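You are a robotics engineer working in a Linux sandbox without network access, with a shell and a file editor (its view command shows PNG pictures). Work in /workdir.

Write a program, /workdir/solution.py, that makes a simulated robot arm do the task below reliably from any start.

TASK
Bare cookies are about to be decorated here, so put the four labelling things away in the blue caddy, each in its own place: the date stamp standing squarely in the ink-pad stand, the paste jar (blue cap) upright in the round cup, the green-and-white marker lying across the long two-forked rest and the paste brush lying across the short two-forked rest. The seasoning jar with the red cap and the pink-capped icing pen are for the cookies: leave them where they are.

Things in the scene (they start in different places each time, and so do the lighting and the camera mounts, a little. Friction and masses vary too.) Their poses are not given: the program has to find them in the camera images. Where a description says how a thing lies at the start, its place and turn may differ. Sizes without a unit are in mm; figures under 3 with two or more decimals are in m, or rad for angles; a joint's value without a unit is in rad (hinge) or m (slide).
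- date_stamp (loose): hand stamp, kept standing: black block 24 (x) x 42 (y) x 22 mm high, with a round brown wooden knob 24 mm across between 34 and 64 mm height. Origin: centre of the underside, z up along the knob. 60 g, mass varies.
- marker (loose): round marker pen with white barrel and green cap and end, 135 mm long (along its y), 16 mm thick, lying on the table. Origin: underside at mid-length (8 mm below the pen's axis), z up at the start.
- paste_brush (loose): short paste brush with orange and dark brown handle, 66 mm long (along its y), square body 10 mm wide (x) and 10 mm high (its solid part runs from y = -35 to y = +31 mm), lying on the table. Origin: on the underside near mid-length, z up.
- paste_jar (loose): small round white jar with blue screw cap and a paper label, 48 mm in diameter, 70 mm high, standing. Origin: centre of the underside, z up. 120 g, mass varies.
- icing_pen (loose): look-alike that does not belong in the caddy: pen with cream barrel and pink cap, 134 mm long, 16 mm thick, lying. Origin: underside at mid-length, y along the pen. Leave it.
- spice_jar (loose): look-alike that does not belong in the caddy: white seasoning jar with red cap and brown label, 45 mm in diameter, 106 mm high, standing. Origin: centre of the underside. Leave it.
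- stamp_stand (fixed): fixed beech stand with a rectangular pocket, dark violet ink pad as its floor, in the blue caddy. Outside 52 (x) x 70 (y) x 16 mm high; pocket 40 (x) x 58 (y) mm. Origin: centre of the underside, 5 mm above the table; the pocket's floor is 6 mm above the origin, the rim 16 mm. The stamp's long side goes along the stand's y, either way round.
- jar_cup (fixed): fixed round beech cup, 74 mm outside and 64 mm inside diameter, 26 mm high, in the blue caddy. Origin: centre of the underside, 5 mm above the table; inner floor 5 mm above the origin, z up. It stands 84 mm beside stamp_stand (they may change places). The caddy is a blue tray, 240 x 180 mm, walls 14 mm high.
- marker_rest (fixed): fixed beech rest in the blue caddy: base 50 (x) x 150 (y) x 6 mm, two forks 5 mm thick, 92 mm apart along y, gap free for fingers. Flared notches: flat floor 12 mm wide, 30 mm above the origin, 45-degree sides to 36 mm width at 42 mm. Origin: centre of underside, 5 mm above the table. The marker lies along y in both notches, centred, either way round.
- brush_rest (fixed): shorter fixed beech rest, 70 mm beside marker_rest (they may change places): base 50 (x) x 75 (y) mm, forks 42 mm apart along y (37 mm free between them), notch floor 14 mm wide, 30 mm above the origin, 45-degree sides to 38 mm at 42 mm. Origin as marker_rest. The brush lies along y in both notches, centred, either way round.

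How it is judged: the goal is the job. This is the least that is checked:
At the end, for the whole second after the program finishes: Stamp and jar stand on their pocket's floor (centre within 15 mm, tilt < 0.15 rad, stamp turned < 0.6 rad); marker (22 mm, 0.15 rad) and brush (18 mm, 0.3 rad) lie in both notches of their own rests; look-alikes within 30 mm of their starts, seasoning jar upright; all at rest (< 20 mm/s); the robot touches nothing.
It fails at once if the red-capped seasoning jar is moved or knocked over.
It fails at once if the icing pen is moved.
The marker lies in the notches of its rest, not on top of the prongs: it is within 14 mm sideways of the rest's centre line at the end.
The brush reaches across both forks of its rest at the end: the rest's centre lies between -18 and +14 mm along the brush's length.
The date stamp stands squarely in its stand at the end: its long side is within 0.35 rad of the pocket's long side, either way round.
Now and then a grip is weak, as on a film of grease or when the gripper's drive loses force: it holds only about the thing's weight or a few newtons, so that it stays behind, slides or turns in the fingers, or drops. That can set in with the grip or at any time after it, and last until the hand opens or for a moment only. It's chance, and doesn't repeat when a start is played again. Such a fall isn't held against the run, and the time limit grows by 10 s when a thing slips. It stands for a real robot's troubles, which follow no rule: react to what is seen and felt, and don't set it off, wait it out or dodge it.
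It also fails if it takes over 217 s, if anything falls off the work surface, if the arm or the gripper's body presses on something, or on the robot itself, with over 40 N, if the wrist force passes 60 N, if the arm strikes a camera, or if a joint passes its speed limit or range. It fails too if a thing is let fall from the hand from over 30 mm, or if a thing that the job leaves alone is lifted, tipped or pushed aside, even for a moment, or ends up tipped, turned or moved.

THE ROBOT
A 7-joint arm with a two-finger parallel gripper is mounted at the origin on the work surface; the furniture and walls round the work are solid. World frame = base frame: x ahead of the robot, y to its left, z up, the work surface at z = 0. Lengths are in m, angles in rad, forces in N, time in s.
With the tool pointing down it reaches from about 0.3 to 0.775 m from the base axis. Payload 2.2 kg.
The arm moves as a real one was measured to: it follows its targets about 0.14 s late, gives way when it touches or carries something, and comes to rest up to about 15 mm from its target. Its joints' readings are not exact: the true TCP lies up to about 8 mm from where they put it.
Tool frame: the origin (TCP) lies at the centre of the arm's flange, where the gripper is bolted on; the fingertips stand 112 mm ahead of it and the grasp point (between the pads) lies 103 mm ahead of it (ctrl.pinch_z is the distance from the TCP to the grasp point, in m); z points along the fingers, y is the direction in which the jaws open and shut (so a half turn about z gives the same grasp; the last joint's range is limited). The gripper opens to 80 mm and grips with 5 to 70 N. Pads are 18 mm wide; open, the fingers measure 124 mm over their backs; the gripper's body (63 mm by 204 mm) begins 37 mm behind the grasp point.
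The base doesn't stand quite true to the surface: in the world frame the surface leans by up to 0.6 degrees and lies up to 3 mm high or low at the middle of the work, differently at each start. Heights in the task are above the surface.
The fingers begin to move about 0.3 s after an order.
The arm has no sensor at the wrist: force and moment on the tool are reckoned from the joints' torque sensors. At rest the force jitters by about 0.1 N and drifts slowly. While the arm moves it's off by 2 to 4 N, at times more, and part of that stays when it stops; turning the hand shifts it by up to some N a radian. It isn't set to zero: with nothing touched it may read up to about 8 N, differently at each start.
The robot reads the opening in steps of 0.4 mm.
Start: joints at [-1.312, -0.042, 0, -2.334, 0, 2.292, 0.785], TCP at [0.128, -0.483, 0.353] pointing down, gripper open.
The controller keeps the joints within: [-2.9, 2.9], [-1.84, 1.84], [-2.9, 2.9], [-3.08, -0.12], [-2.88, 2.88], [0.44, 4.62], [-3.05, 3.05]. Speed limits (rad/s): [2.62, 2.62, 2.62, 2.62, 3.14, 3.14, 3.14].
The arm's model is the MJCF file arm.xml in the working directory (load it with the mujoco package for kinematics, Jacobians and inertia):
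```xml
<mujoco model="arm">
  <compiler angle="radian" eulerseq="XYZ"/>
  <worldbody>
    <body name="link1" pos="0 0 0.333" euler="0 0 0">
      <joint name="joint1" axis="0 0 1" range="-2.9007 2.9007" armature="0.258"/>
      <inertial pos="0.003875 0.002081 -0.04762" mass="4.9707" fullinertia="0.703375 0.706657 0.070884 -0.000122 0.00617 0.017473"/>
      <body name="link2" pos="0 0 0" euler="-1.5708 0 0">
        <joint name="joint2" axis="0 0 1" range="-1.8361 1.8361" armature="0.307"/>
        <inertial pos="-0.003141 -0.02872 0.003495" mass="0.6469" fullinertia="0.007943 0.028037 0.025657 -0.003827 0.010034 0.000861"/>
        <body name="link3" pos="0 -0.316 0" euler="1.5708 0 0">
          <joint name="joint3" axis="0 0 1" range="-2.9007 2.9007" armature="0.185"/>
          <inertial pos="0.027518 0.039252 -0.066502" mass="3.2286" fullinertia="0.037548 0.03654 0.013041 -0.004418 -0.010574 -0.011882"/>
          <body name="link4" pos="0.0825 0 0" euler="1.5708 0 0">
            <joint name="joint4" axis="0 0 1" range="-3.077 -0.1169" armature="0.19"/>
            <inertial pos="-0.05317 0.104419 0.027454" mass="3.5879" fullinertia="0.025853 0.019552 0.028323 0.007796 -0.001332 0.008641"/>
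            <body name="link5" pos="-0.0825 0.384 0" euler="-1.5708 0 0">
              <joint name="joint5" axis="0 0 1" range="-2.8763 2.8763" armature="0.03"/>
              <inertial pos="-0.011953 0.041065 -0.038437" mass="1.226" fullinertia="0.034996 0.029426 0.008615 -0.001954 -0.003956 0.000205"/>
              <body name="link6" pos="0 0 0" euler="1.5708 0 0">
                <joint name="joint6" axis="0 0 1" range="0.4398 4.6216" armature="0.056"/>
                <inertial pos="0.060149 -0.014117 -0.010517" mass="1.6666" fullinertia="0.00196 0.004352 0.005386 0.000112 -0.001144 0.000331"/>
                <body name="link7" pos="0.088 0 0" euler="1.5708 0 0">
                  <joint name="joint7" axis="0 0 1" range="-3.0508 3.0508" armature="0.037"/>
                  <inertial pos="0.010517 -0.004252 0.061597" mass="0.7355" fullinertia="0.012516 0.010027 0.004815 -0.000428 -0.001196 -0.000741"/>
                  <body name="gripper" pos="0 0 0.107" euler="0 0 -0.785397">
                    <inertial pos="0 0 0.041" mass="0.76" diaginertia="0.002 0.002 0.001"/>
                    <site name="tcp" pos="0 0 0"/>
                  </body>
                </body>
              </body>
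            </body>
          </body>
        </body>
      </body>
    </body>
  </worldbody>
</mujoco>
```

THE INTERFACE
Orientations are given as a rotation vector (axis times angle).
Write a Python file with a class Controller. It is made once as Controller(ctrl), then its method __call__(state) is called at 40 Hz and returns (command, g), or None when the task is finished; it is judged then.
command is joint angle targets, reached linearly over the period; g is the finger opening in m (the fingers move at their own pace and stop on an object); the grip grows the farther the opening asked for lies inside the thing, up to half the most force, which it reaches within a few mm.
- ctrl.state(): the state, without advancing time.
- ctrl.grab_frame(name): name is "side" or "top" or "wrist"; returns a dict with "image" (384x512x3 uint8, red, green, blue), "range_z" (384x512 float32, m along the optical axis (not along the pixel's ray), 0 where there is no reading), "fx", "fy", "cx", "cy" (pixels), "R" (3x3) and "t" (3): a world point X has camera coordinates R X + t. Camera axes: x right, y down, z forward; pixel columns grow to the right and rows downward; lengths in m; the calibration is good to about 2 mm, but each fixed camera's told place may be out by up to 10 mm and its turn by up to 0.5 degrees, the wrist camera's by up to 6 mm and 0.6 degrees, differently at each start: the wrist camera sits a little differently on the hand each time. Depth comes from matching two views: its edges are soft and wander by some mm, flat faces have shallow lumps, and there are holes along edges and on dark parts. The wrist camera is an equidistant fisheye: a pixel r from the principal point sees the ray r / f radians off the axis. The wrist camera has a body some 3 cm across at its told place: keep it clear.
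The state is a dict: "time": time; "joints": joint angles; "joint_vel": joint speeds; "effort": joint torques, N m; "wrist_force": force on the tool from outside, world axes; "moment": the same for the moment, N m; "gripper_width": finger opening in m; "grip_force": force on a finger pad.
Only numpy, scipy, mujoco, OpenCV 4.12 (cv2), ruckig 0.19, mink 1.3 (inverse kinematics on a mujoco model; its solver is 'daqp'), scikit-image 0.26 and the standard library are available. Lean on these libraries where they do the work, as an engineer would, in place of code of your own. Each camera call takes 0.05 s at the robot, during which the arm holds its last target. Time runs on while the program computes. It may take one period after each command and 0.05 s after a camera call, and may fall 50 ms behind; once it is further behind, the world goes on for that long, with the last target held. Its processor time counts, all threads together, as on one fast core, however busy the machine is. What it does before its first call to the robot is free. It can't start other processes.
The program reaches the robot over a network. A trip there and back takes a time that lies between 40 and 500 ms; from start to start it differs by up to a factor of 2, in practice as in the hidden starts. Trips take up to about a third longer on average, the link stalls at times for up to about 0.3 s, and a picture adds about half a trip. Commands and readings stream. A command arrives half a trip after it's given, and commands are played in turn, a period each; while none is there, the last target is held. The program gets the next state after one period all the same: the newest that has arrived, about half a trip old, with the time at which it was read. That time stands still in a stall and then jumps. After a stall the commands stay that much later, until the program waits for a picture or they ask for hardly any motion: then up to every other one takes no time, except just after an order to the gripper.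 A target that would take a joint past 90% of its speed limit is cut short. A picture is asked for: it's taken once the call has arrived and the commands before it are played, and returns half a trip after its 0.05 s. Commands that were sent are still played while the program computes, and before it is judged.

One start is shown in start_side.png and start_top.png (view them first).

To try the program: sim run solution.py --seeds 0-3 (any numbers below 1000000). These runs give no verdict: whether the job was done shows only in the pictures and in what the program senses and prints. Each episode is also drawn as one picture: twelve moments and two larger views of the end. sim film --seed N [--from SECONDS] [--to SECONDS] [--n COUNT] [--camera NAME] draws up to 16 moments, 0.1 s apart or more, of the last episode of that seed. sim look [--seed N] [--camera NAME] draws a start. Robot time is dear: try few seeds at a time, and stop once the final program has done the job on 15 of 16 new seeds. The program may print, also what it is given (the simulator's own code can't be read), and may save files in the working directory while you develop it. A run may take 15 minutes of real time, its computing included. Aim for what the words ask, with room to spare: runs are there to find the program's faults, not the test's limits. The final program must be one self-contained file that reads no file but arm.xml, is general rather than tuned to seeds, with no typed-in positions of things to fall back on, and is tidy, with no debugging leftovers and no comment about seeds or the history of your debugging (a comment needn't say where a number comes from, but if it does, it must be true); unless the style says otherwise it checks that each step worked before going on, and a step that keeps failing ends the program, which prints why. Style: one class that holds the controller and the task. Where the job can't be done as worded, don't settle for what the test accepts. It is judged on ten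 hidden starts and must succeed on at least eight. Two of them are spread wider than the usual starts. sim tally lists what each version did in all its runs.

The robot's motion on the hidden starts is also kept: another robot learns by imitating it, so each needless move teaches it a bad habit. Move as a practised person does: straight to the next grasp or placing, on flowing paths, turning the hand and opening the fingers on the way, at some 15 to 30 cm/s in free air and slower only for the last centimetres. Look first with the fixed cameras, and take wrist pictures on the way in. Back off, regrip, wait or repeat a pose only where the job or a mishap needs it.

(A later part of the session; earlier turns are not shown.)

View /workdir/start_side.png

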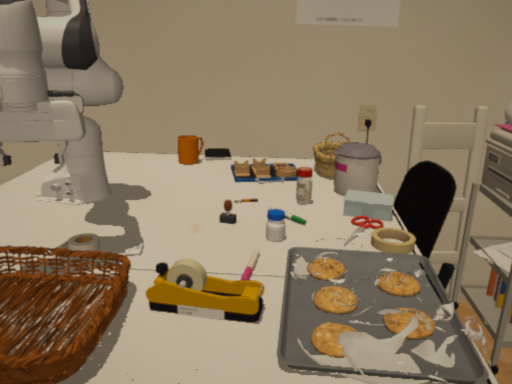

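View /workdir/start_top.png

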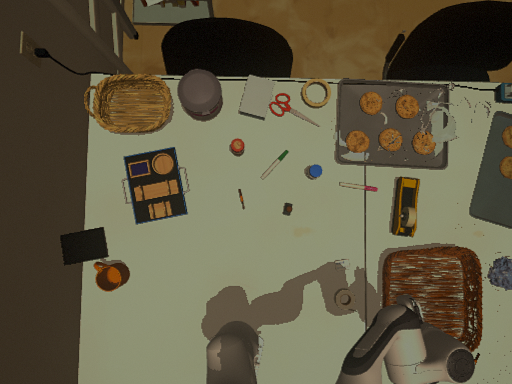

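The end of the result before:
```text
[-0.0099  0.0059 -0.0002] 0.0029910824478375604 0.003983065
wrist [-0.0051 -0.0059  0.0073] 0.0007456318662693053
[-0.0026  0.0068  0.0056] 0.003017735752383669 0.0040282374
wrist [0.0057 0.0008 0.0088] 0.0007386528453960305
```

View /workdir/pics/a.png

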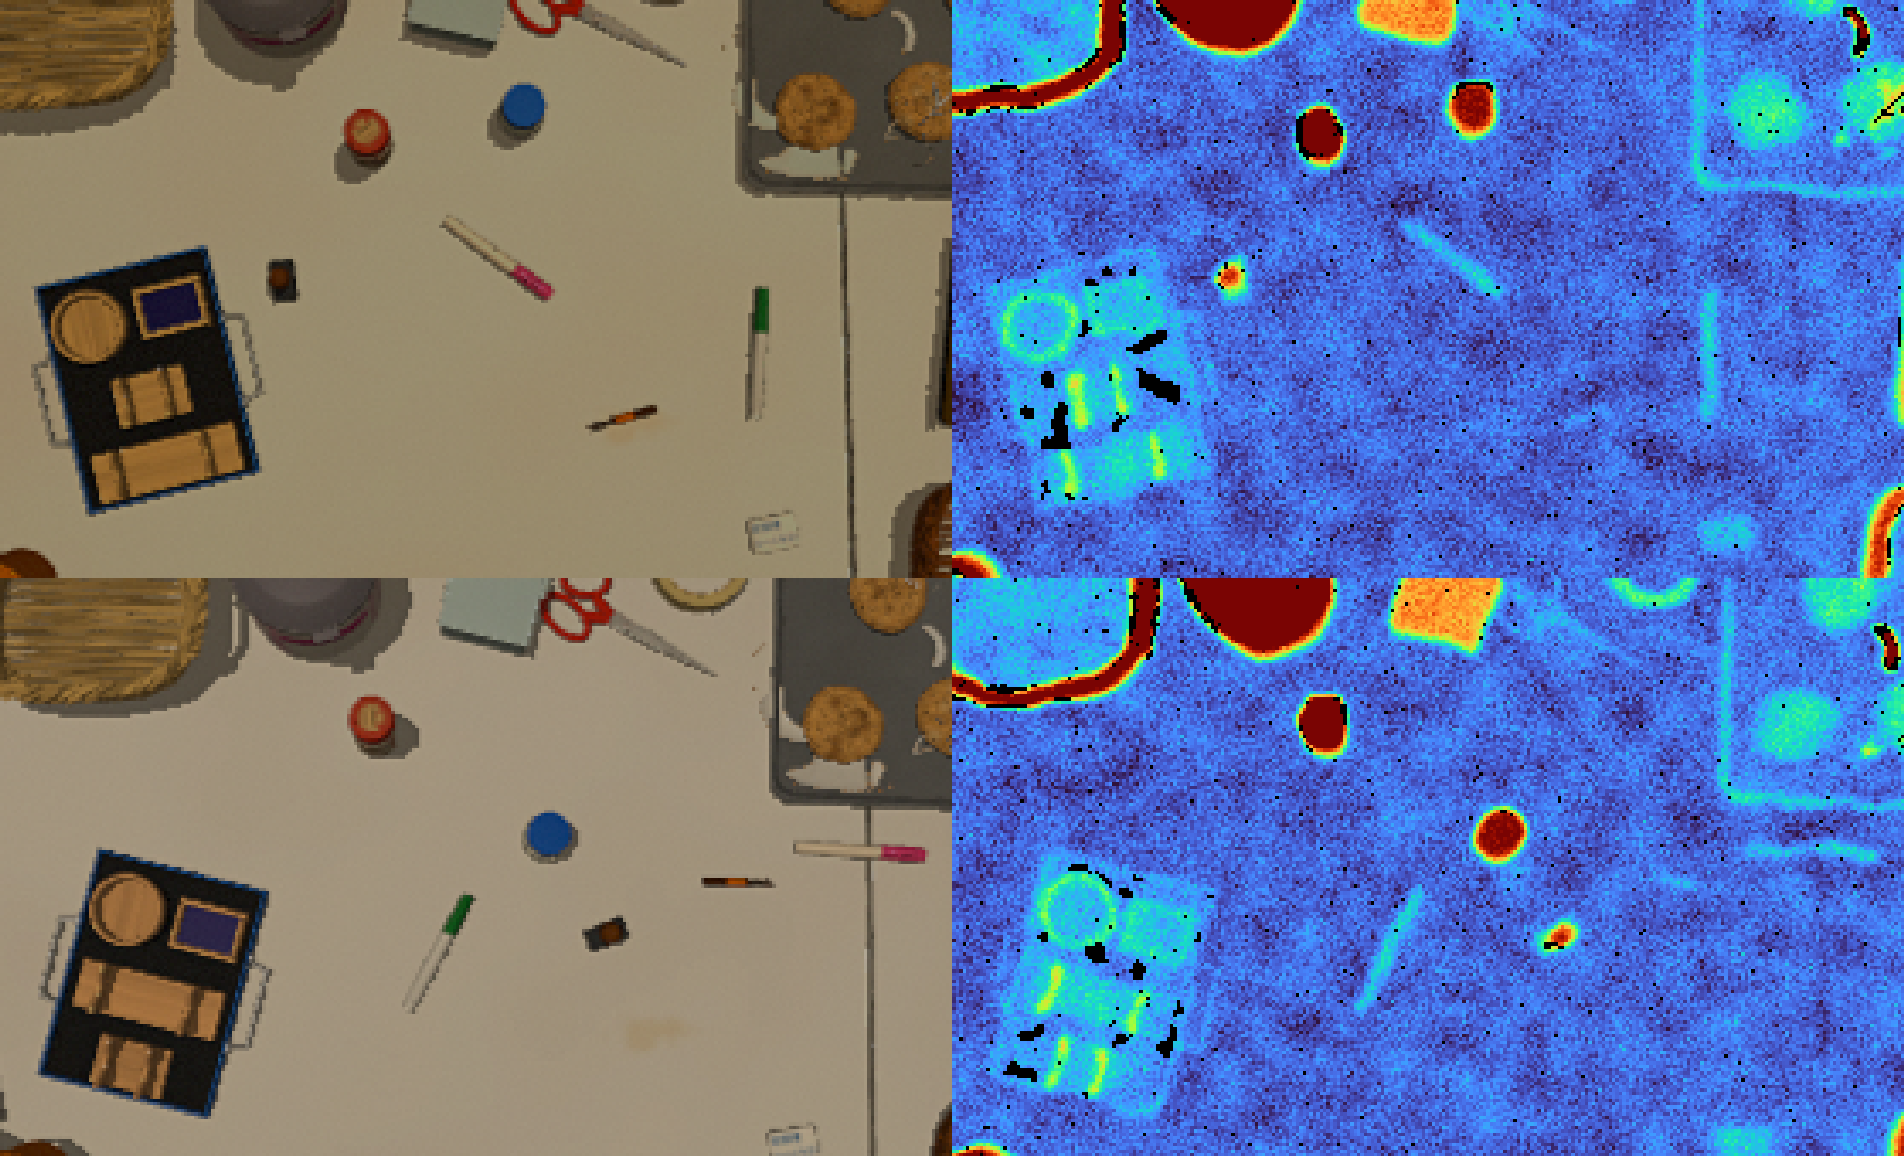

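```bash
cd /workdir; cat > dev/survey.py <<'E'
import numpy as np, pickle, mujoco, mink, time
from scipy.spatial.transform import Rotation as Ro
class Controller:
    def __init__(s, ctrl):
        s.c=ctrl
        s.m=mujoco.MjModel.from_xml_path('arm.xml'); s.cfg=mink.Configuration(s.m); s.d=mujoco.MjData(s.m)
        s.task=mink.FrameTask('tcp','site',1,1,lm_damping=1e-3)
        s.post=mink.PostureTask(s.m,cost=[0,0,.02,0,0,0,0]); s.post.set_target(np.zeros(7))
        s.gen=s.run(); s.log=[]; s.fr=[]; s.g=.08
    def fk(s,q):
        s.d.qpos[:]=q; mujoco.mj_kinematics(s.m,s.d); R=s.d.site_xmat[0].reshape(3,3).copy()
        return s.d.site_xpos[0]+R[:,2]*.1034,R
    def ik(s,p,yaw):
        R=Ro.from_euler('z',yaw).as_matrix()@np.diag([1,-1,-1.])
        s.task.set_target(mink.SE3.from_rotation_and_translation(mink.SO3.from_matrix(R),p-R[:,2]*.1034))
        for _ in range(3):
            s.cfg.integrate_inplace(mink.solve_ik(s.cfg,[s.task,s.post],1,'daqp',1e-6),1)
        return s.cfg.q.copy()
    def __call__(s, st):
        s.st=st
        q=next(s.gen,None)
        if q is None:
            pickle.dump((s.log,s.fr),open('/workdir/data/survey.pkl','wb')); return None
        s.log.append((st,q,s.g,s.p.copy(),s.yaw)); return q,s.g
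    def move(s,p,yaw,v=.2):
        p=np.array(p,float);p0,y0=s.p.copy(),s.yaw
        n=int(max(np.linalg.norm(p-p0)/v*1.5,abs(yaw-y0)/1.0,.6)*40)
        for i in range(1,n+1):
            u=i/n;u=u**3*(10-15*u+6*u*u)
            s.p=p0+(p-p0)*u;s.yaw=y0+(yaw-y0)*u
            s.q=s.ik(s.p,s.yaw); yield s.q
    def hold(s,t):
        for _ in range(int(t*40)): yield s.q
    def pic(s,tag):
        f=s.c.grab_frame('wrist'); s.fr.append((tag,f,s.c.state(),len(s.log)))
    def run(s):
        s.q=s.st['joints'];s.cfg.update(s.q); s.p,R=s.fk(s.q); s.yaw=np.arctan2(R[1,0],R[0,0])
        f=s.c.grab_frame('top'); s.fr.append(('top',f,s.st,0))
        def w(u,v,z):
            o=-f['R'].T@f['t']; d=f['R'].T@[(u-f['cx'])/f['fx'],(v-f['cy'])/f['fy'],1]; return (o+d*(z-o[2])/d[2])[:2]
        mk,br,jar,stp,cad=w(343,203,.008),w(303,222,.005),w(273.5,131,.07),w(203,182,.03),w(163,211,.02)
        print(mk,br,jar,stp,cad,s.yaw)
        s.g=.04
        yield from s.move([*mk,.09],0); s.pic('marker'); yield from s.hold(.8); s.pic('marker')
        yield from s.move([*mk,.04],0); yield from s.hold(.8); s.pic('marker')
        yield from s.move([*mk,.09],0); s.g=.03
        yield from s.move([*br,.07],-1.3); yield from s.hold(.8);s.pic('brush')
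        yield from s.move([*br,.16],-1.3); s.g=.08
        yield from s.move([*jar,.15],0.); yield from s.hold(.8);s.pic('jar')
        yield from s.move([*(jar-[.1,0]),.17],0.); s.g=.05
        yield from s.move([*stp,.13],0); yield from s.hold(.8);s.pic('stamp'); s.g=0
        yield from s.move([*cad,.13],1.8); yield from s.hold(.8);s.pic('caddy'); s.g=.016
        yield from s.move([*(cad+[.08,0]),.12],.25); yield from s.hold(.8);s.pic('caddy')
        yield from s.move([.35,.05,.06],.25); yield from s.hold(.5)
        for d in ([.003,0,0],[0,.003,0],[-.003,0,0],[0,0,-.003]):
            yield from s.move(s.p+d,.25); yield from s.hold(.3)
        s.pic('table')
        f0=s.st['wrist_force'][2]
        while s.p[2]>-.015 and s.st['wrist_force'][2]-f0<8:
            s.p=s.p-[0,0,.02/40]; s.q=s.ik(s.p,s.yaw); yield s.q
        yield from s.hold(.6)
        s.pic('touch')
        yield from s.move([.35,.05,.06],.25)
E
sim run dev/survey.py --seeds 0
cat > dev/v3.py <<'E'
import pickle,cv2,numpy as np,mujoco
np.set_printoptions(precision=4,suppress=True,linewidth=200)
log,fr=pickle.load(open('data/survey.pkl','rb'))
rows=[]
for tag,f,st,k in fr[1:]:
    z=f['range_z'];dv=cv2.applyColorMap(np.clip(z/.3*255,0,255).astype(np.uint8),cv2.COLORMAP_TURBO); dv[z==0]=0
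    rows.append(np.hstack([f['image'][...,::-1],dv]))
cv2.imwrite('pics/a.png',np.vstack([np.hstack(rows[i:i+2]) for i in (0,2,4,6)]))
E
python dev/v3.py; python -c "import matplotlib"
```

View /workdir/pics/a.png

```text
seed 0: ran (36.03 s, 0.08 s of it while the program computed)
  peaks (forces smoothed over 0.04 s; joint_speed as a share of its limit): {'wrist_N': 16.01, 'joint_speed': 0.65}
  printed:
    [ 0.48827543 -0.33149319] [ 0.42151222 -0.1906025 ] [ 0.73133545 -0.0845393 ] [0.56089518 0.15930288] [0.46019006 0.29970049] -1.3119750603186056
seed 0 drawn, picture: /workdir/pics/film_3_0.png
1 run
Traceback (most recent call last):
  File "<string>", line 1, in <module>
    import matplotlib
ModuleNotFoundError: No module named 'matplotlib'
```

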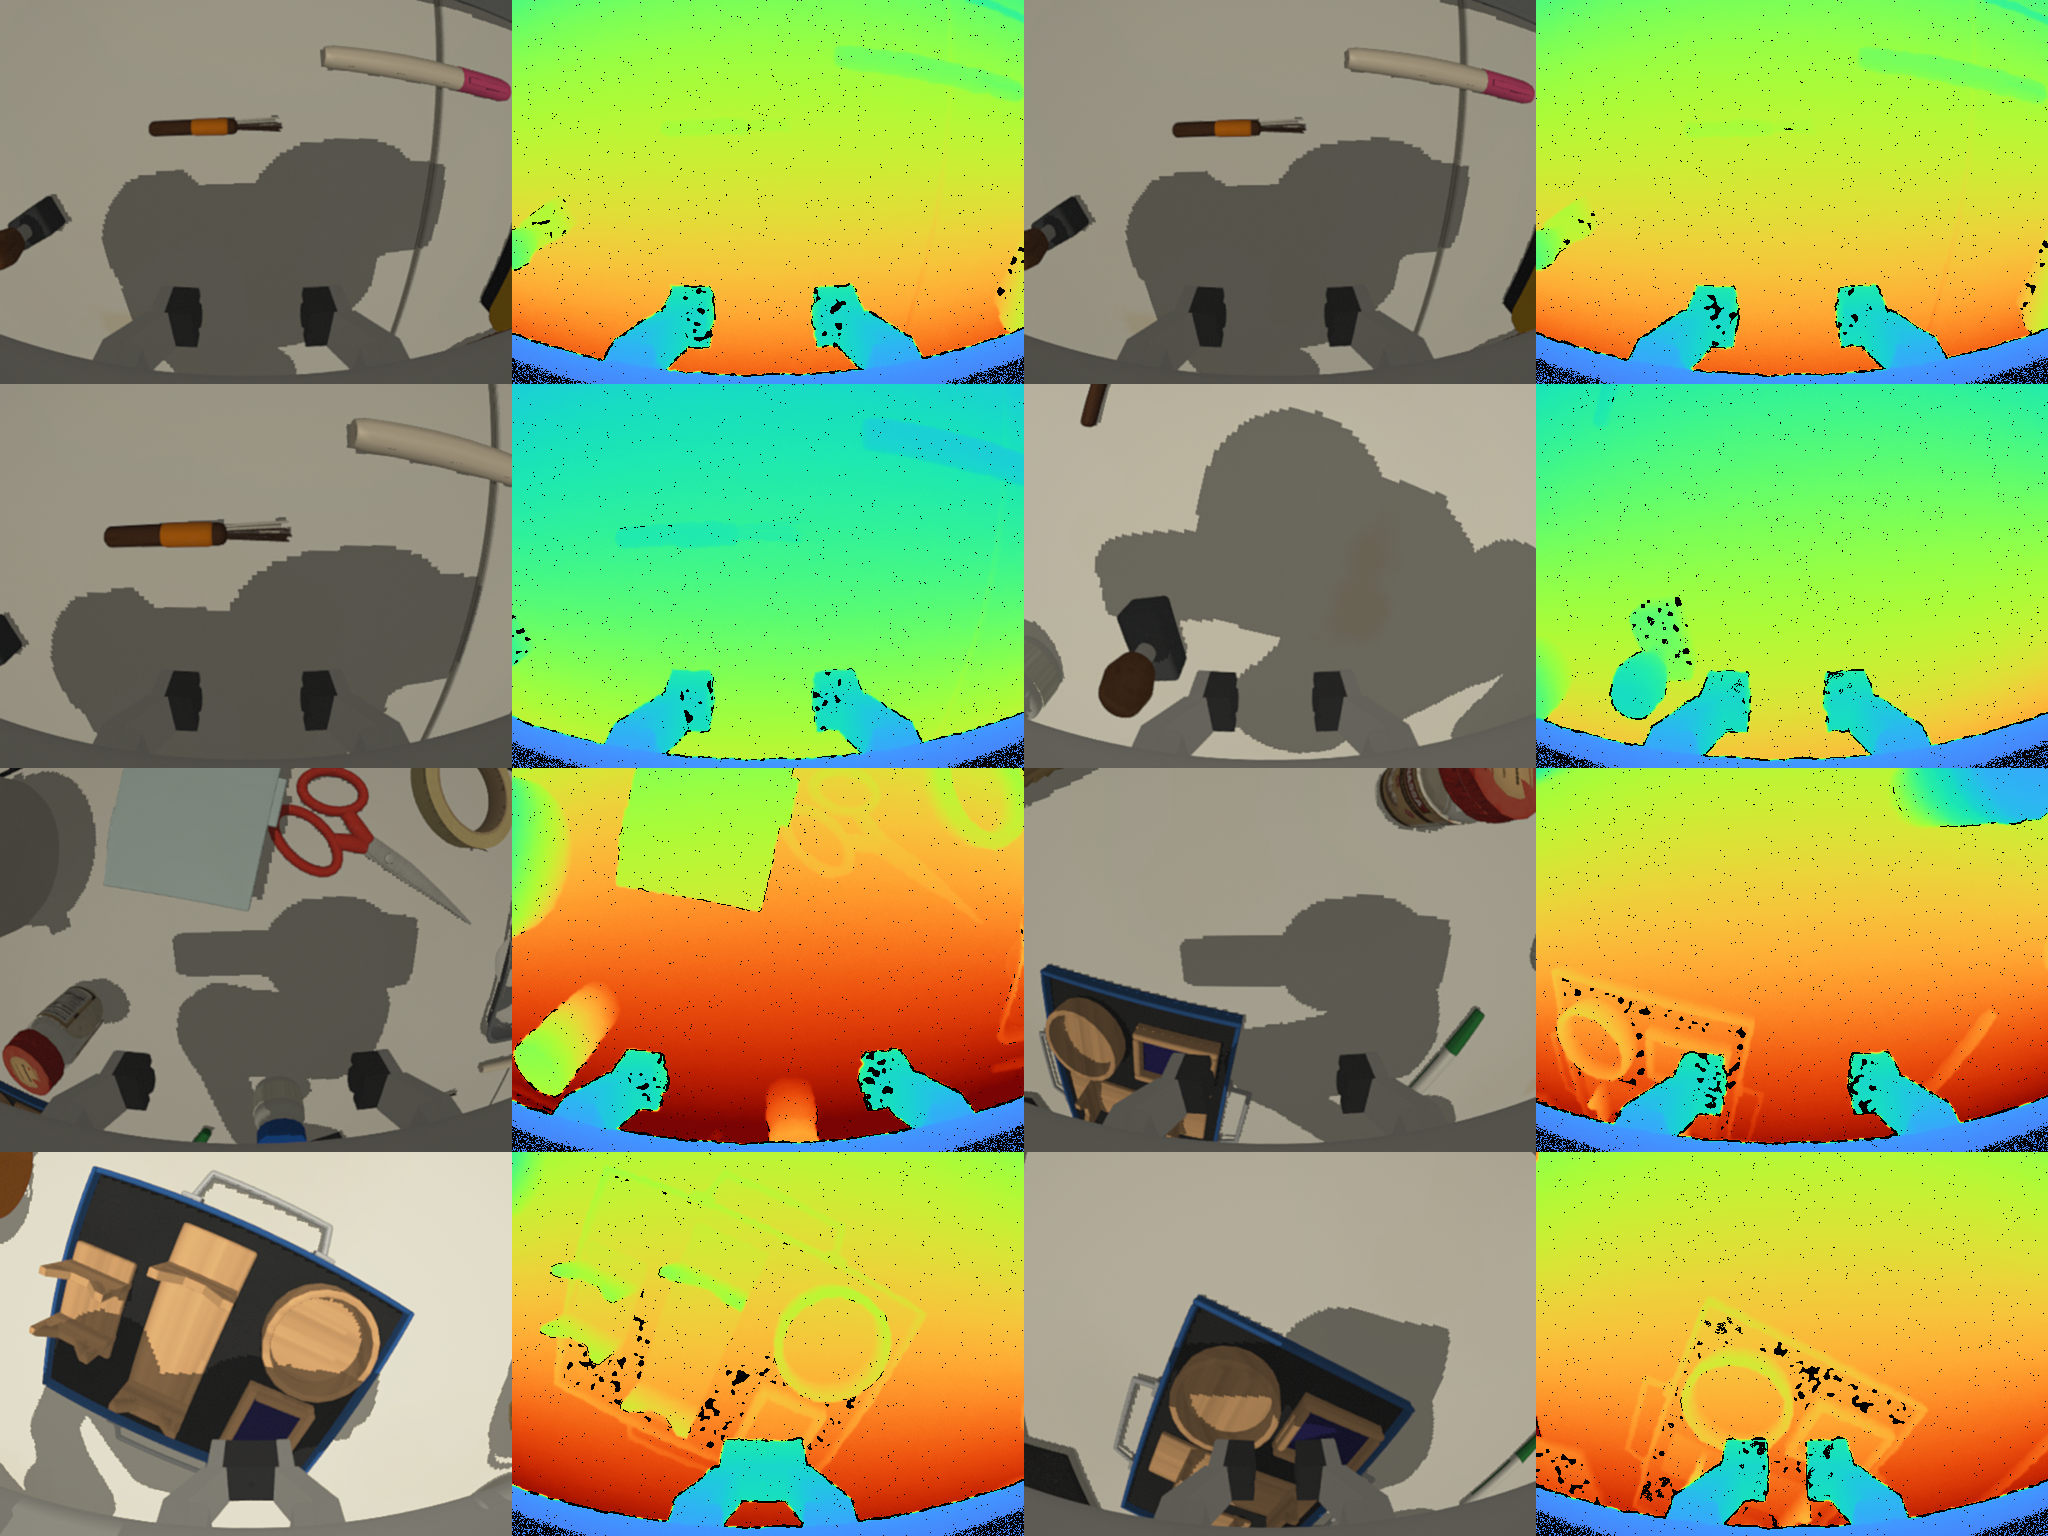

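```bash
cd /workdir; cat > dev/plot.py <<'E'
import cv2,numpy as np
COL=[(200,0,0),(0,150,0),(0,0,220),(0,140,200),(160,0,160),(150,150,0),(0,0,0)]
def plot(panels,path,W=1800,H=230,marks=()):
    out=[]
    for name,t,Y in panels:
        Y=np.asarray(Y,float).reshape(len(t),-1); t=np.asarray(t)
        im=np.full((H,W,3),255,np.uint8); lo,hi=np.nanmin(Y),np.nanmax(Y); hi+=1e-9
        X=lambda v:(60+(v-t[0])/(t[-1]-t[0])*(W-70)); Z=lambda v:H-18-(v-lo)/(hi-lo)*(H-30)
        for v in np.linspace(lo,hi,5): cv2.line(im,(60,int(Z(v))),(W,int(Z(v))),(225,)*3); cv2.putText(im,'%.3g'%v,(0,int(Z(v))+4),0,.4,(0,0,0))
        if lo<0<hi: cv2.line(im,(60,int(Z(0))),(W,int(Z(0))),(150,)*3)
        for v in np.arange(np.ceil(t[0]),t[-1],max(1,int((t[-1]-t[0])/40))): cv2.line(im,(int(X(v)),0),(int(X(v)),H),(235,)*3); cv2.putText(im,'%d'%v,(int(X(v)),H-3),0,.35,(0,0,0))
        for k in range(Y.shape[1]): cv2.polylines(im,[np.c_[X(t),Z(Y[:,k])].astype(np.int32)],False,COL[k%7],1,cv2.LINE_AA)
        cv2.putText(im,name,(70,14),0,.5,(0,0,0)); out.append(im)
    cv2.imwrite(path,np.vstack(out))
E
cat > dev/v4.py <<'E'
import pickle,cv2,numpy as np,mujoco,sys
sys.path.insert(0,'dev'); from plot import plot
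np.set_printoptions(precision=4,suppress=True,linewidth=200)
log,fr=pickle.load(open('data/survey.pkl','rb'))
m=mujoco.MjModel.from_xml_path('arm.xml');d=mujoco.MjData(m)
def fk(q):
    d.qpos[:]=q; mujoco.mj_kinematics(m,d); R=d.site_xmat[0].reshape(3,3).copy(); return d.site_xpos[0]+R[:,2]*.1034,R
t=np.array([l[0]['time'] for l in log]); Q=np.array([l[0]['joints'] for l in log]); C=np.array([l[1] for l in log])
P=np.array([fk(q)[0] for q in Q]); PC=np.array([l[3] for l in log]); F=np.array([l[0]['wrist_force'] for l in log])
n=np.arange(len(t))/40
plot([('p',n,np.c_[P,PC]),('err mm',n,np.clip((P-PC)*1000,-15,15)),('qerr mrad',n,np.clip((Q-C)*1000,-25,25)),('F',n,F),('t-n',n,t-n),('g',n,np.c_[[l[0]['gripper_width'] for l in log],[l[2] for l in log]])],'pics/a.png')
for tag,f,st,k in fr[1:]:
    p,R=fk(st['joints']); o=-f['R'].T@f['t']
    print(tag,k/40,st['time'],'err',(p-PC[k-1])*1000,'qerr',(st['joints']-C[k-1])*1000,'cam',R.T@(o-p),st['gripper_width'])
print((f['R']@R))
E
python dev/v4.py
```

View /workdir/pics/a.png

```text
marker 3.15 3.7167 err [-4.5607  3.4524 -0.1054] qerr [ -6.2556 -10.4317   6.2607 -16.8681   0.0132  -0.3114  13.2727] cam [ 0.0734  0.0036 -0.0845] 0.039894
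marker 3.95 4.8583 err [-4.4055  3.3482  0.0332] qerr [ -6.2544 -10.4256   6.2617 -16.4801   0.0158  -0.3128  12.2663] cam [ 0.074   0.0037 -0.0844] 0.039894
marker 5.35 6.5667 err [-3.0271  2.5482 -2.1495] qerr [-6.2546 -1.1763  6.2599 -8.1612  0.0094 -0.6138 12.0358] cam [ 0.074   0.0037 -0.0844] 0.039894
brush 8.05 9.625 err [ 3.731  -1.126  -8.3035] qerr [ -5.955   33.3878   6.236   28.1586   0.0189 -12.154  -18.5108] cam [ 0.074   0.0037 -0.0844] 0.030012
jar 11.95 13.8583 err [-3.7416 -0.4402 -2.3632] qerr [ -6.7759 -13.354    6.242  -31.3646   0.009   23.4692  11.2641] cam [ 0.074   0.0037 -0.0844] 0.080154
stamp 15.425 17.7 err [ 4.6019 -1.2812 -6.4042] qerr [ -9.6554  27.0866   5.1129  28.0383   0.0073 -15.9819 -21.4291] cam [ 0.074   0.0037 -0.0844] 0.050142
caddy 18.025 20.625 err [ 5.0835  1.5697 -7.7596] qerr [ -8.1912  32.5567   5.1972  30.3596   0.0095 -12.885   10.7322] cam [ 0.074   0.0037 -0.0844] 0.000366
caddy 20.375 23.3 err [-3.9782 -1.9625 -1.307 ] qerr [  0.6463 -10.5831  -0.2849 -24.5571   0.0095  21.3515 -18.2885] cam [ 0.074   0.0037 -0.0844] 0.016104
table 26.85 30.1167 err [ 3.1818 -0.2777 -5.452 ] qerr [  1.0269  26.7822  -2.7945  23.3649   0.0481 -13.9386   7.7845] cam [ 0.074   0.0037 -0.0844] 0.016104
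touch 30.3 33.9333 err [-4.2987 -1.5073 13.8744] qerr [  0.9512 -62.5802  -2.7935 -27.251   -0.2718 -41.0951   7.5188] cam [ 0.074   0.0037 -0.0844] 0.016104
[[-0.0002  1.      0.0002]
 [-0.9389 -0.0001 -0.3442]
 [-0.3442 -0.0002  0.9389]]
```

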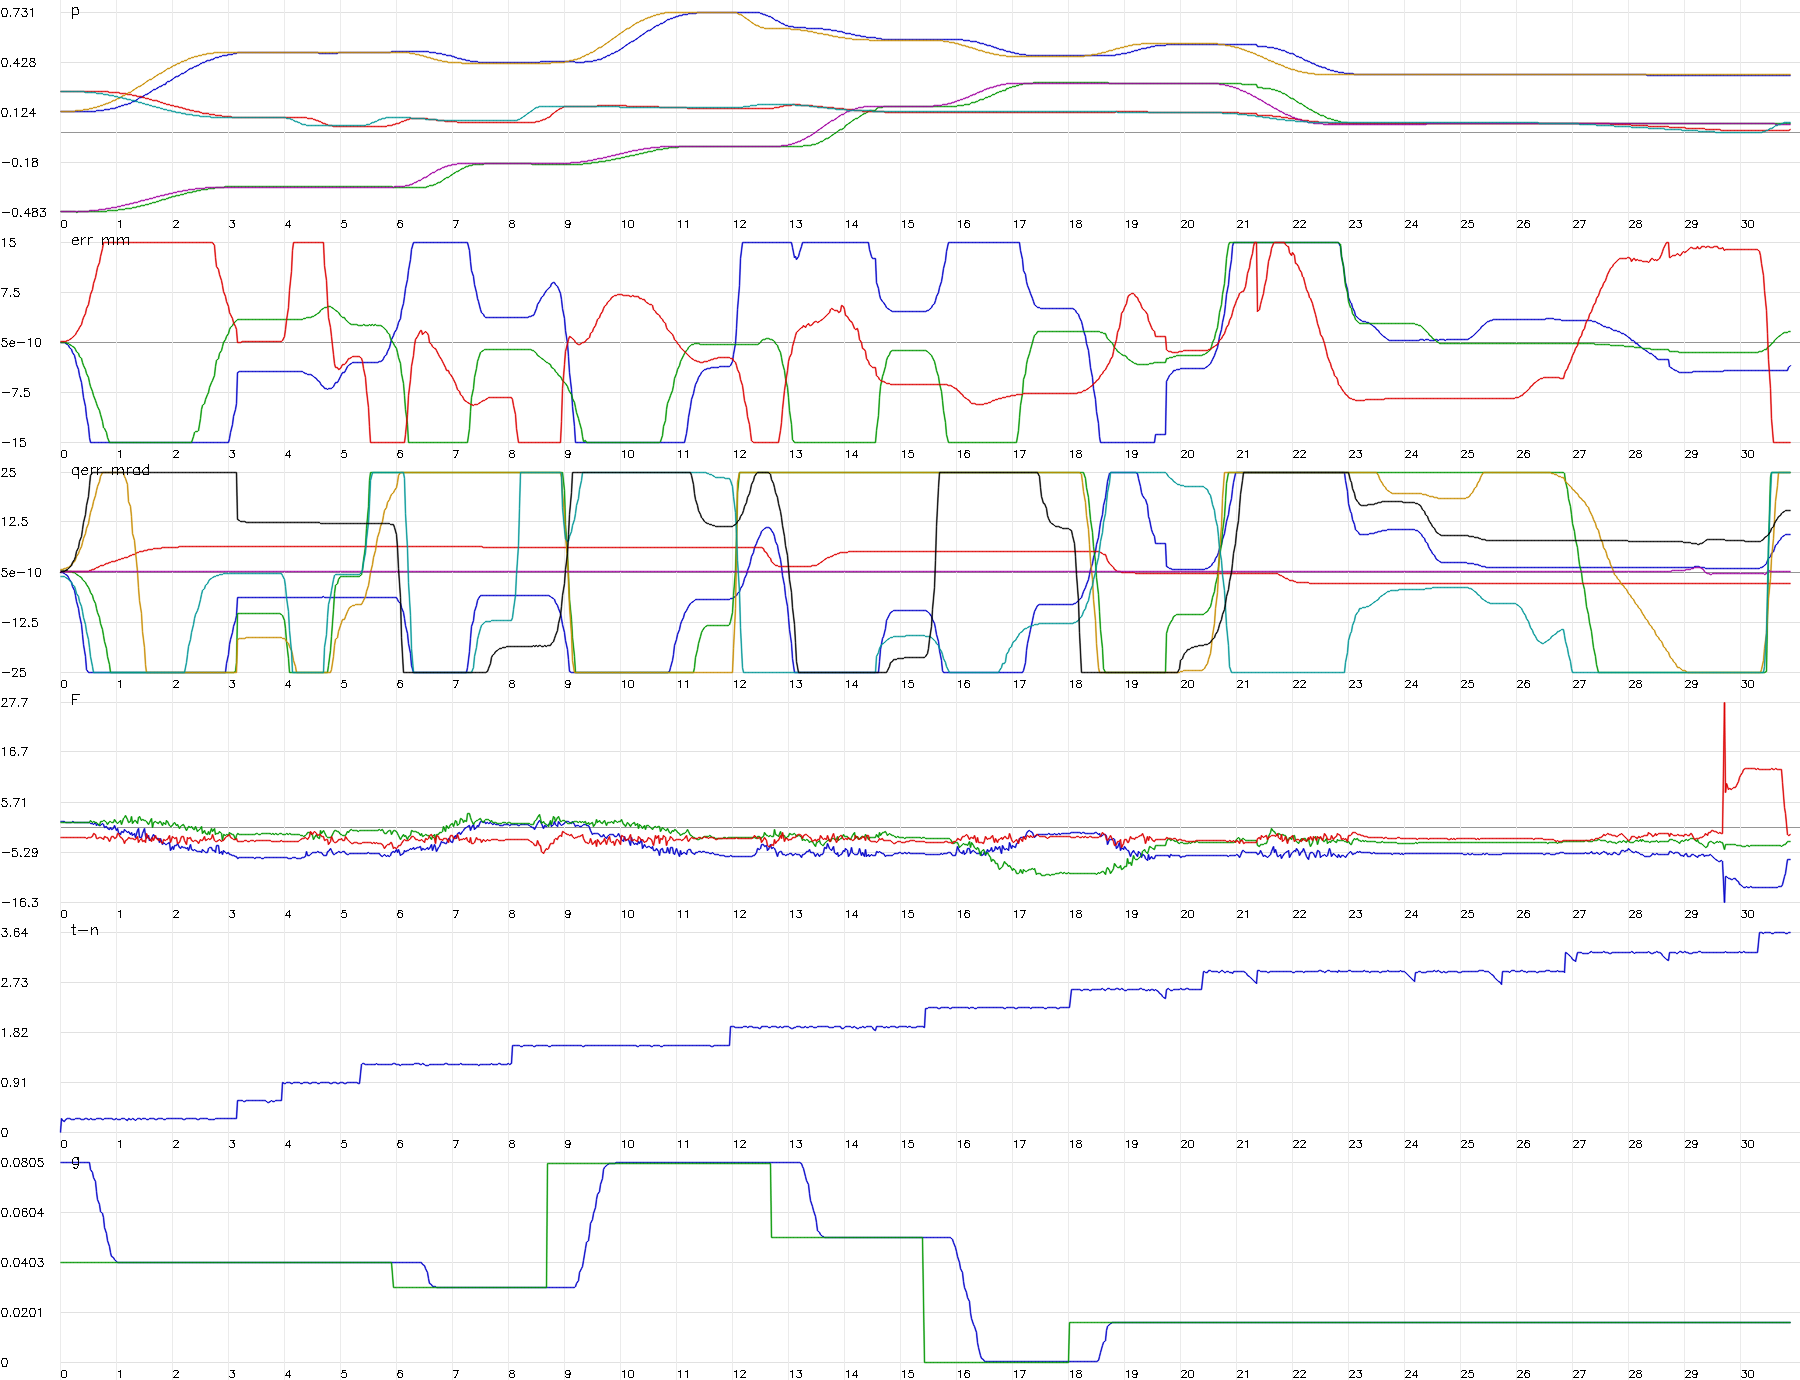

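```bash
cd /workdir; cat > dev/id.py <<'E'
import pickle,numpy as np,mujoco,sys
from scipy.optimize import least_squares
sys.path.insert(0,'dev'); from plot import plot
np.set_printoptions(precision=3,suppress=True,linewidth=200)
log,fr=pickle.load(open('data/survey.pkl','rb'))
m=mujoco.MjModel.from_xml_path('arm.xml');d=mujoco.MjData(m)
log=log[:int(29.3*40)]
t=np.array([l[0]['time'] for l in log]); Q=np.array([l[0]['joints'] for l in log]); V=np.array([l[0]['joint_vel'] for l in log]); C=np.array([l[1] for l in log])
n=np.arange(len(t))/40
ks=[0]+[k for _,_,_,k in fr[1:] if k<len(t)]+[len(t)]
off=np.zeros(len(t)); ok=np.ones(len(t),bool)
for a,b in zip(ks,ks[1:]):
    o=(t-n)[a:b]; off[a:b]=np.median(o); bad=np.where(o<np.median(o)-.03)[0]
    if len(bad): ok[a+bad[0]:b]=False
print(np.diff(t)[:40])
_,u=np.unique(t,return_index=True)
A=np.array([np.interp(t,t[u],np.gradient(V[u,j],t[u])) for j in range(7)]).T
from scipy.ndimage import gaussian_filter1d as gf
A=gf(A,1.5,axis=0)
J=[];M=[]
for q in Q:
    d.qpos[:]=q; mujoco.mj_forward(m,d); j=np.zeros((6,7)); mujoco.mj_jacSite(m,d,j[:3],j[3:],0); J.append(j); mm=np.zeros((7,7)); mujoco.mj_fullM(m,mm,d.qM) if hasattr(d,'qM') else mujoco.mj_fullM(m,d,mm); M.append(mm)
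J=np.array(J);M=np.array(M)
Kq=np.array([40,30,50,25,35,25,10.]);Dq=np.array([4,6,5,5,3,2,1.])
def tau(x):
    kx,kr,dx,dr,lag=x[:5]
    E=np.array([np.interp(t,n+off+lag,C[:,j]) for j in range(7)]).T-Q
    Kx=np.array([kx]*3+[kr]*3);Dx=np.array([dx]*3+[dr]*3)
    return E*Kq-V*Dq+np.einsum('nij,ni->nj',J,Kx*np.einsum('nij,nj->ni',J,E)-Dx*np.einsum('nij,nj->ni',J,V))-np.einsum('nij,nj->ni',M,A)
mv=(abs(V)>.015)&ok[:,None]
def res(x): return ((tau(x)-np.sign(V)*x[5:12]-V*x[12:19]-x[19:26])[mv])
r=least_squares(res,[400,15,37,2,.2]+[.5]*7+[0]*14,loss='soft_l1',f_scale=.1,x_scale='jac')
x=r.x;print(x[:5],x[5:12],x[12:19],x[19:],np.std(r.fun),sep='\n')
T=tau(x)
plot([(f'j{j+1}',n,np.c_[np.clip(T[:,j],-3,3)*ok,np.sign(V[:,j])*mv[:,j]*x[5+j]+V[:,j]*x[12+j]+x[19+j],V[:,j]]) for j in range(7)],'pics/a.png',H=200)
E
python dev/id.py
```

View /workdir/pics/a.png

```text
[0.267 0.    0.    0.067 0.042 0.017 0.025 0.017 0.017 0.025 0.05  0.017 0.025 0.025 0.017 0.025 0.025 0.033 0.025 0.008 0.025 0.042 0.017 0.025 0.017 0.042 0.033 0.025 0.025 0.008 0.017 0.042 0.025
 0.025 0.025 0.025 0.025 0.008 0.025 0.042]
Traceback (most recent call last):
  File "/workdir/dev/id.py", line 22, in <module>
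    d.qpos[:]=q; mujoco.mj_forward(m,d); j=np.zeros((6,7)); mujoco.mj_jacSite(m,d,j[:3],j[3:],0); J.append(j); mm=np.zeros((7,7)); mujoco.mj_fullM(m,mm,d.qM) if hasattr(d,'qM') else mujoco.mj_fullM(m,d,mm); M.append(mm)
                                                                                                                                   ~~~~~~~~~~~~~~~^^^^^^^^^^^
TypeError: mj_fullM(): incompatible function arguments. The following argument types are supported:
    1. (m: mujoco._structs.MjModel, d: mujoco._structs.MjData, dst: typing.Annotated[numpy.typing.NDArray[numpy.float64], "[m, n]", "flags.writeable", "flags.c_contiguous"]) -> None

Invoked with: <mujoco._structs.MjModel object at 0x7fa18dca60b0>, array([[0., 0., 0., 0., 0., 0., 0.],
       [0., 0., 0., 0., 0., 0., 0.],
       [0., 0., 0., 0., 0., 0., 0.],
       [0., 0., 0., 0., 0., 0., 0.],
       [0., 0., 0., 0., 0., 0., 0.],
       [0., 0., 0., 0., 0., 0., 0.],
       [0., 0., 0., 0., 0., 0., 0.]]), array([ 1.502,  2.069, -0.021,  1.36 , -0.02 ,  1.16 ,  1.233, -0.013, -0.844, -0.012,  0.058,  0.022, -0.027, -0.012, -0.026,  0.113, -0.   ,  0.174,  0.002, -0.133,  0.002,  0.043, -0.002,  0.004,
       -0.002, -0.01 ,  0.001, -0.01 ])
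```

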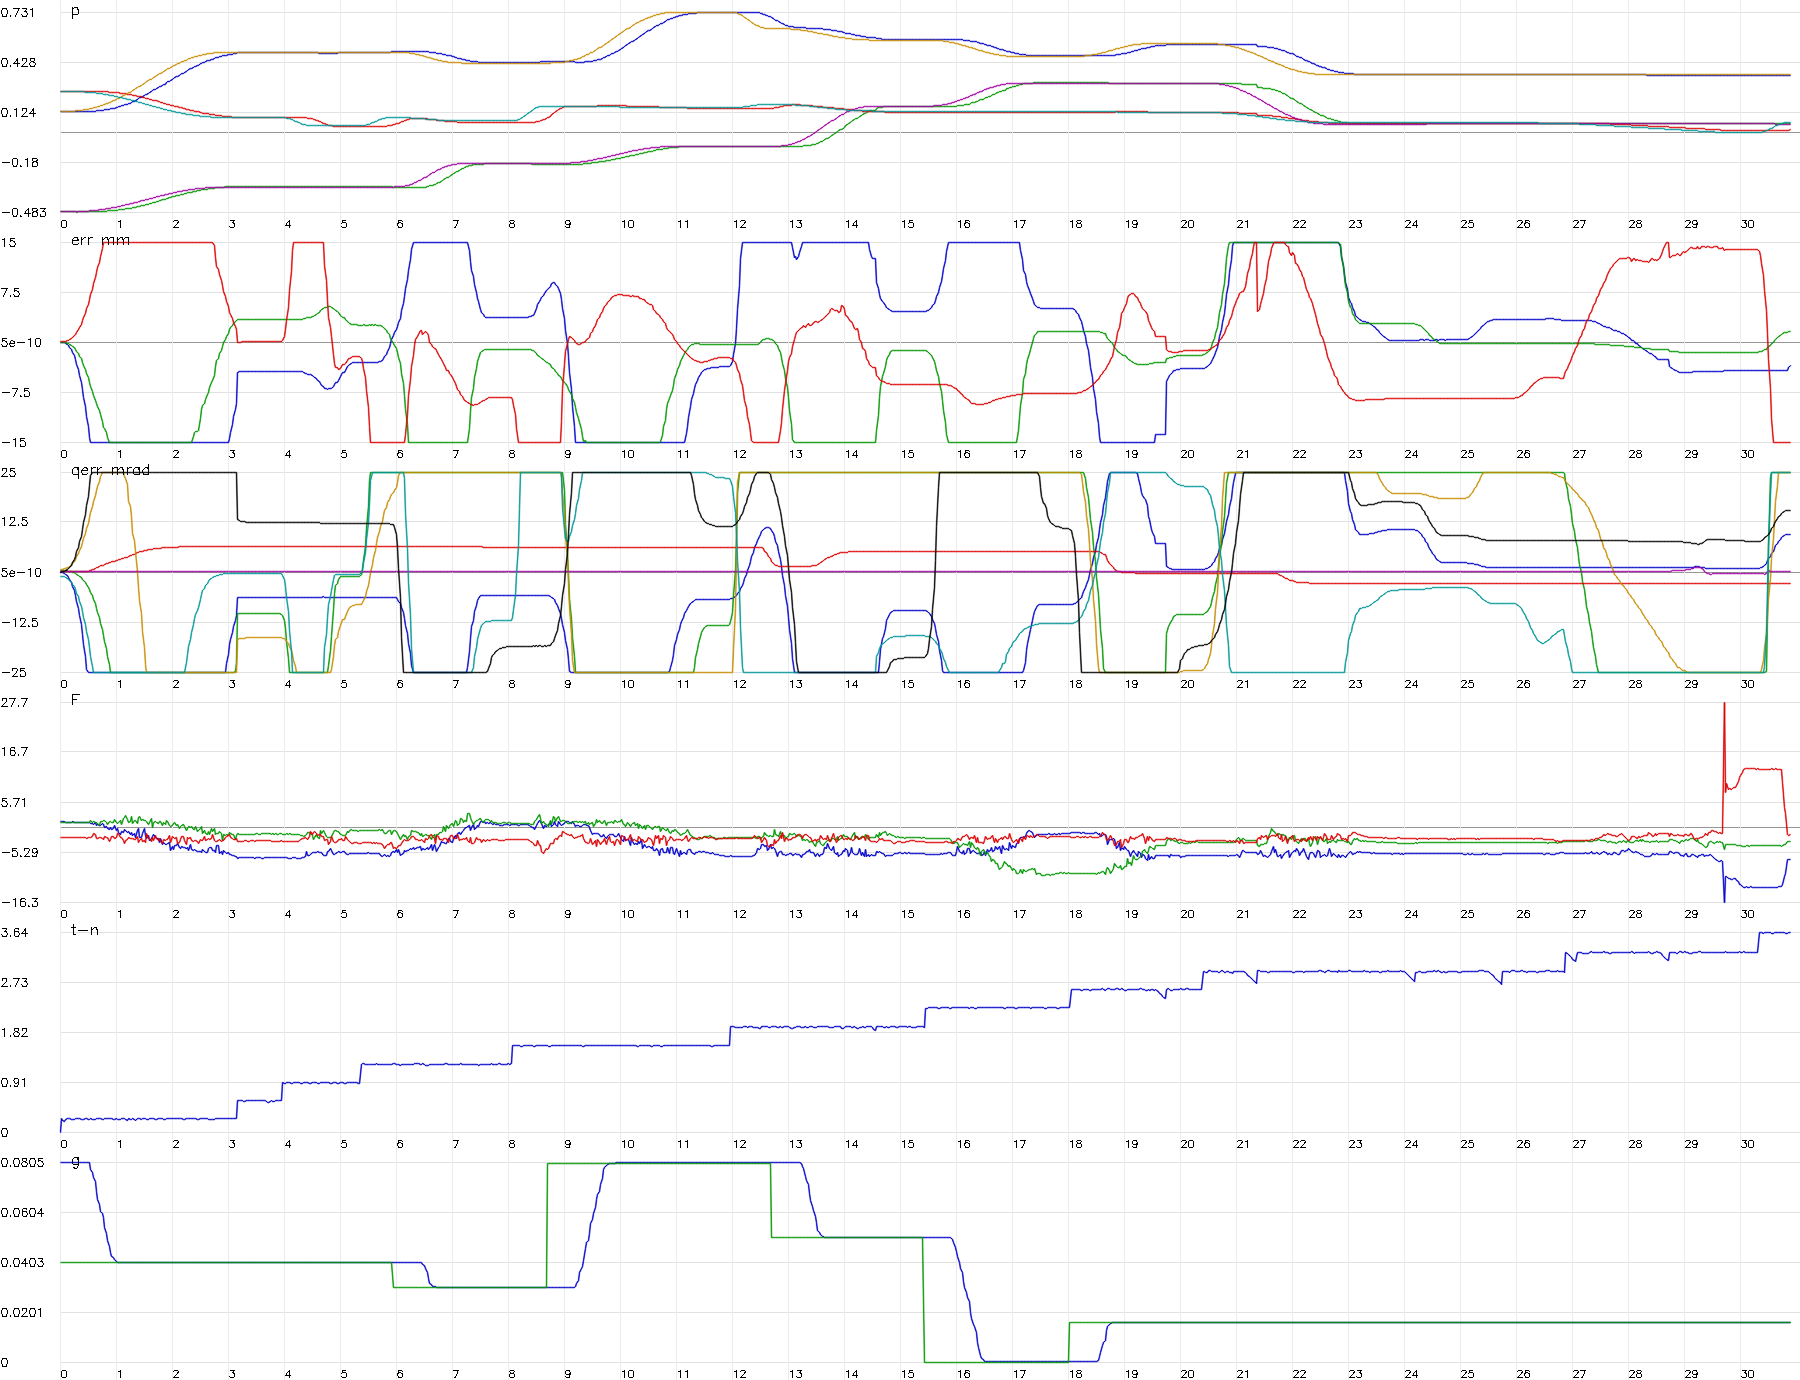

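```bash
cd /workdir; sed -i "s/mujoco.mj_fullM(m,mm,d.qM) if hasattr(d,'qM') else //" dev/id.py; python dev/id.py
```

View /workdir/pics/a.png

```text
[0.267 0.    0.    0.067 0.042 0.017 0.025 0.017 0.017 0.025 0.05  0.017 0.025 0.025 0.017 0.025 0.025 0.033 0.025 0.008 0.025 0.042 0.017 0.025 0.017 0.042 0.033 0.025 0.025 0.008 0.017 0.042 0.025
 0.025 0.025 0.025 0.025 0.008 0.025 0.042]
[400.   15.   37.    2.    0.2]
[0.5 0.5 0.5 0.5 0.5 0.5 0.5]
[0. 0. 0. 0. 0. 0. 0.]
[0. 0. 0. 0. 0. 0. 0.]
nan
numpy/_core/_methods.py:222: RuntimeWarning: Degrees of freedom <= 0 for slice
  ret = _var(a, axis=axis, dtype=dtype, out=out, ddof=ddof,
numpy/_core/_methods.py:180: RuntimeWarning: invalid value encountered in divide
  arrmean = um.true_divide(arrmean, div, out=arrmean,
numpy/_core/_methods.py:214: RuntimeWarning: invalid value encountered in scalar divide
  ret = ret.dtype.type(ret / rcount)
```

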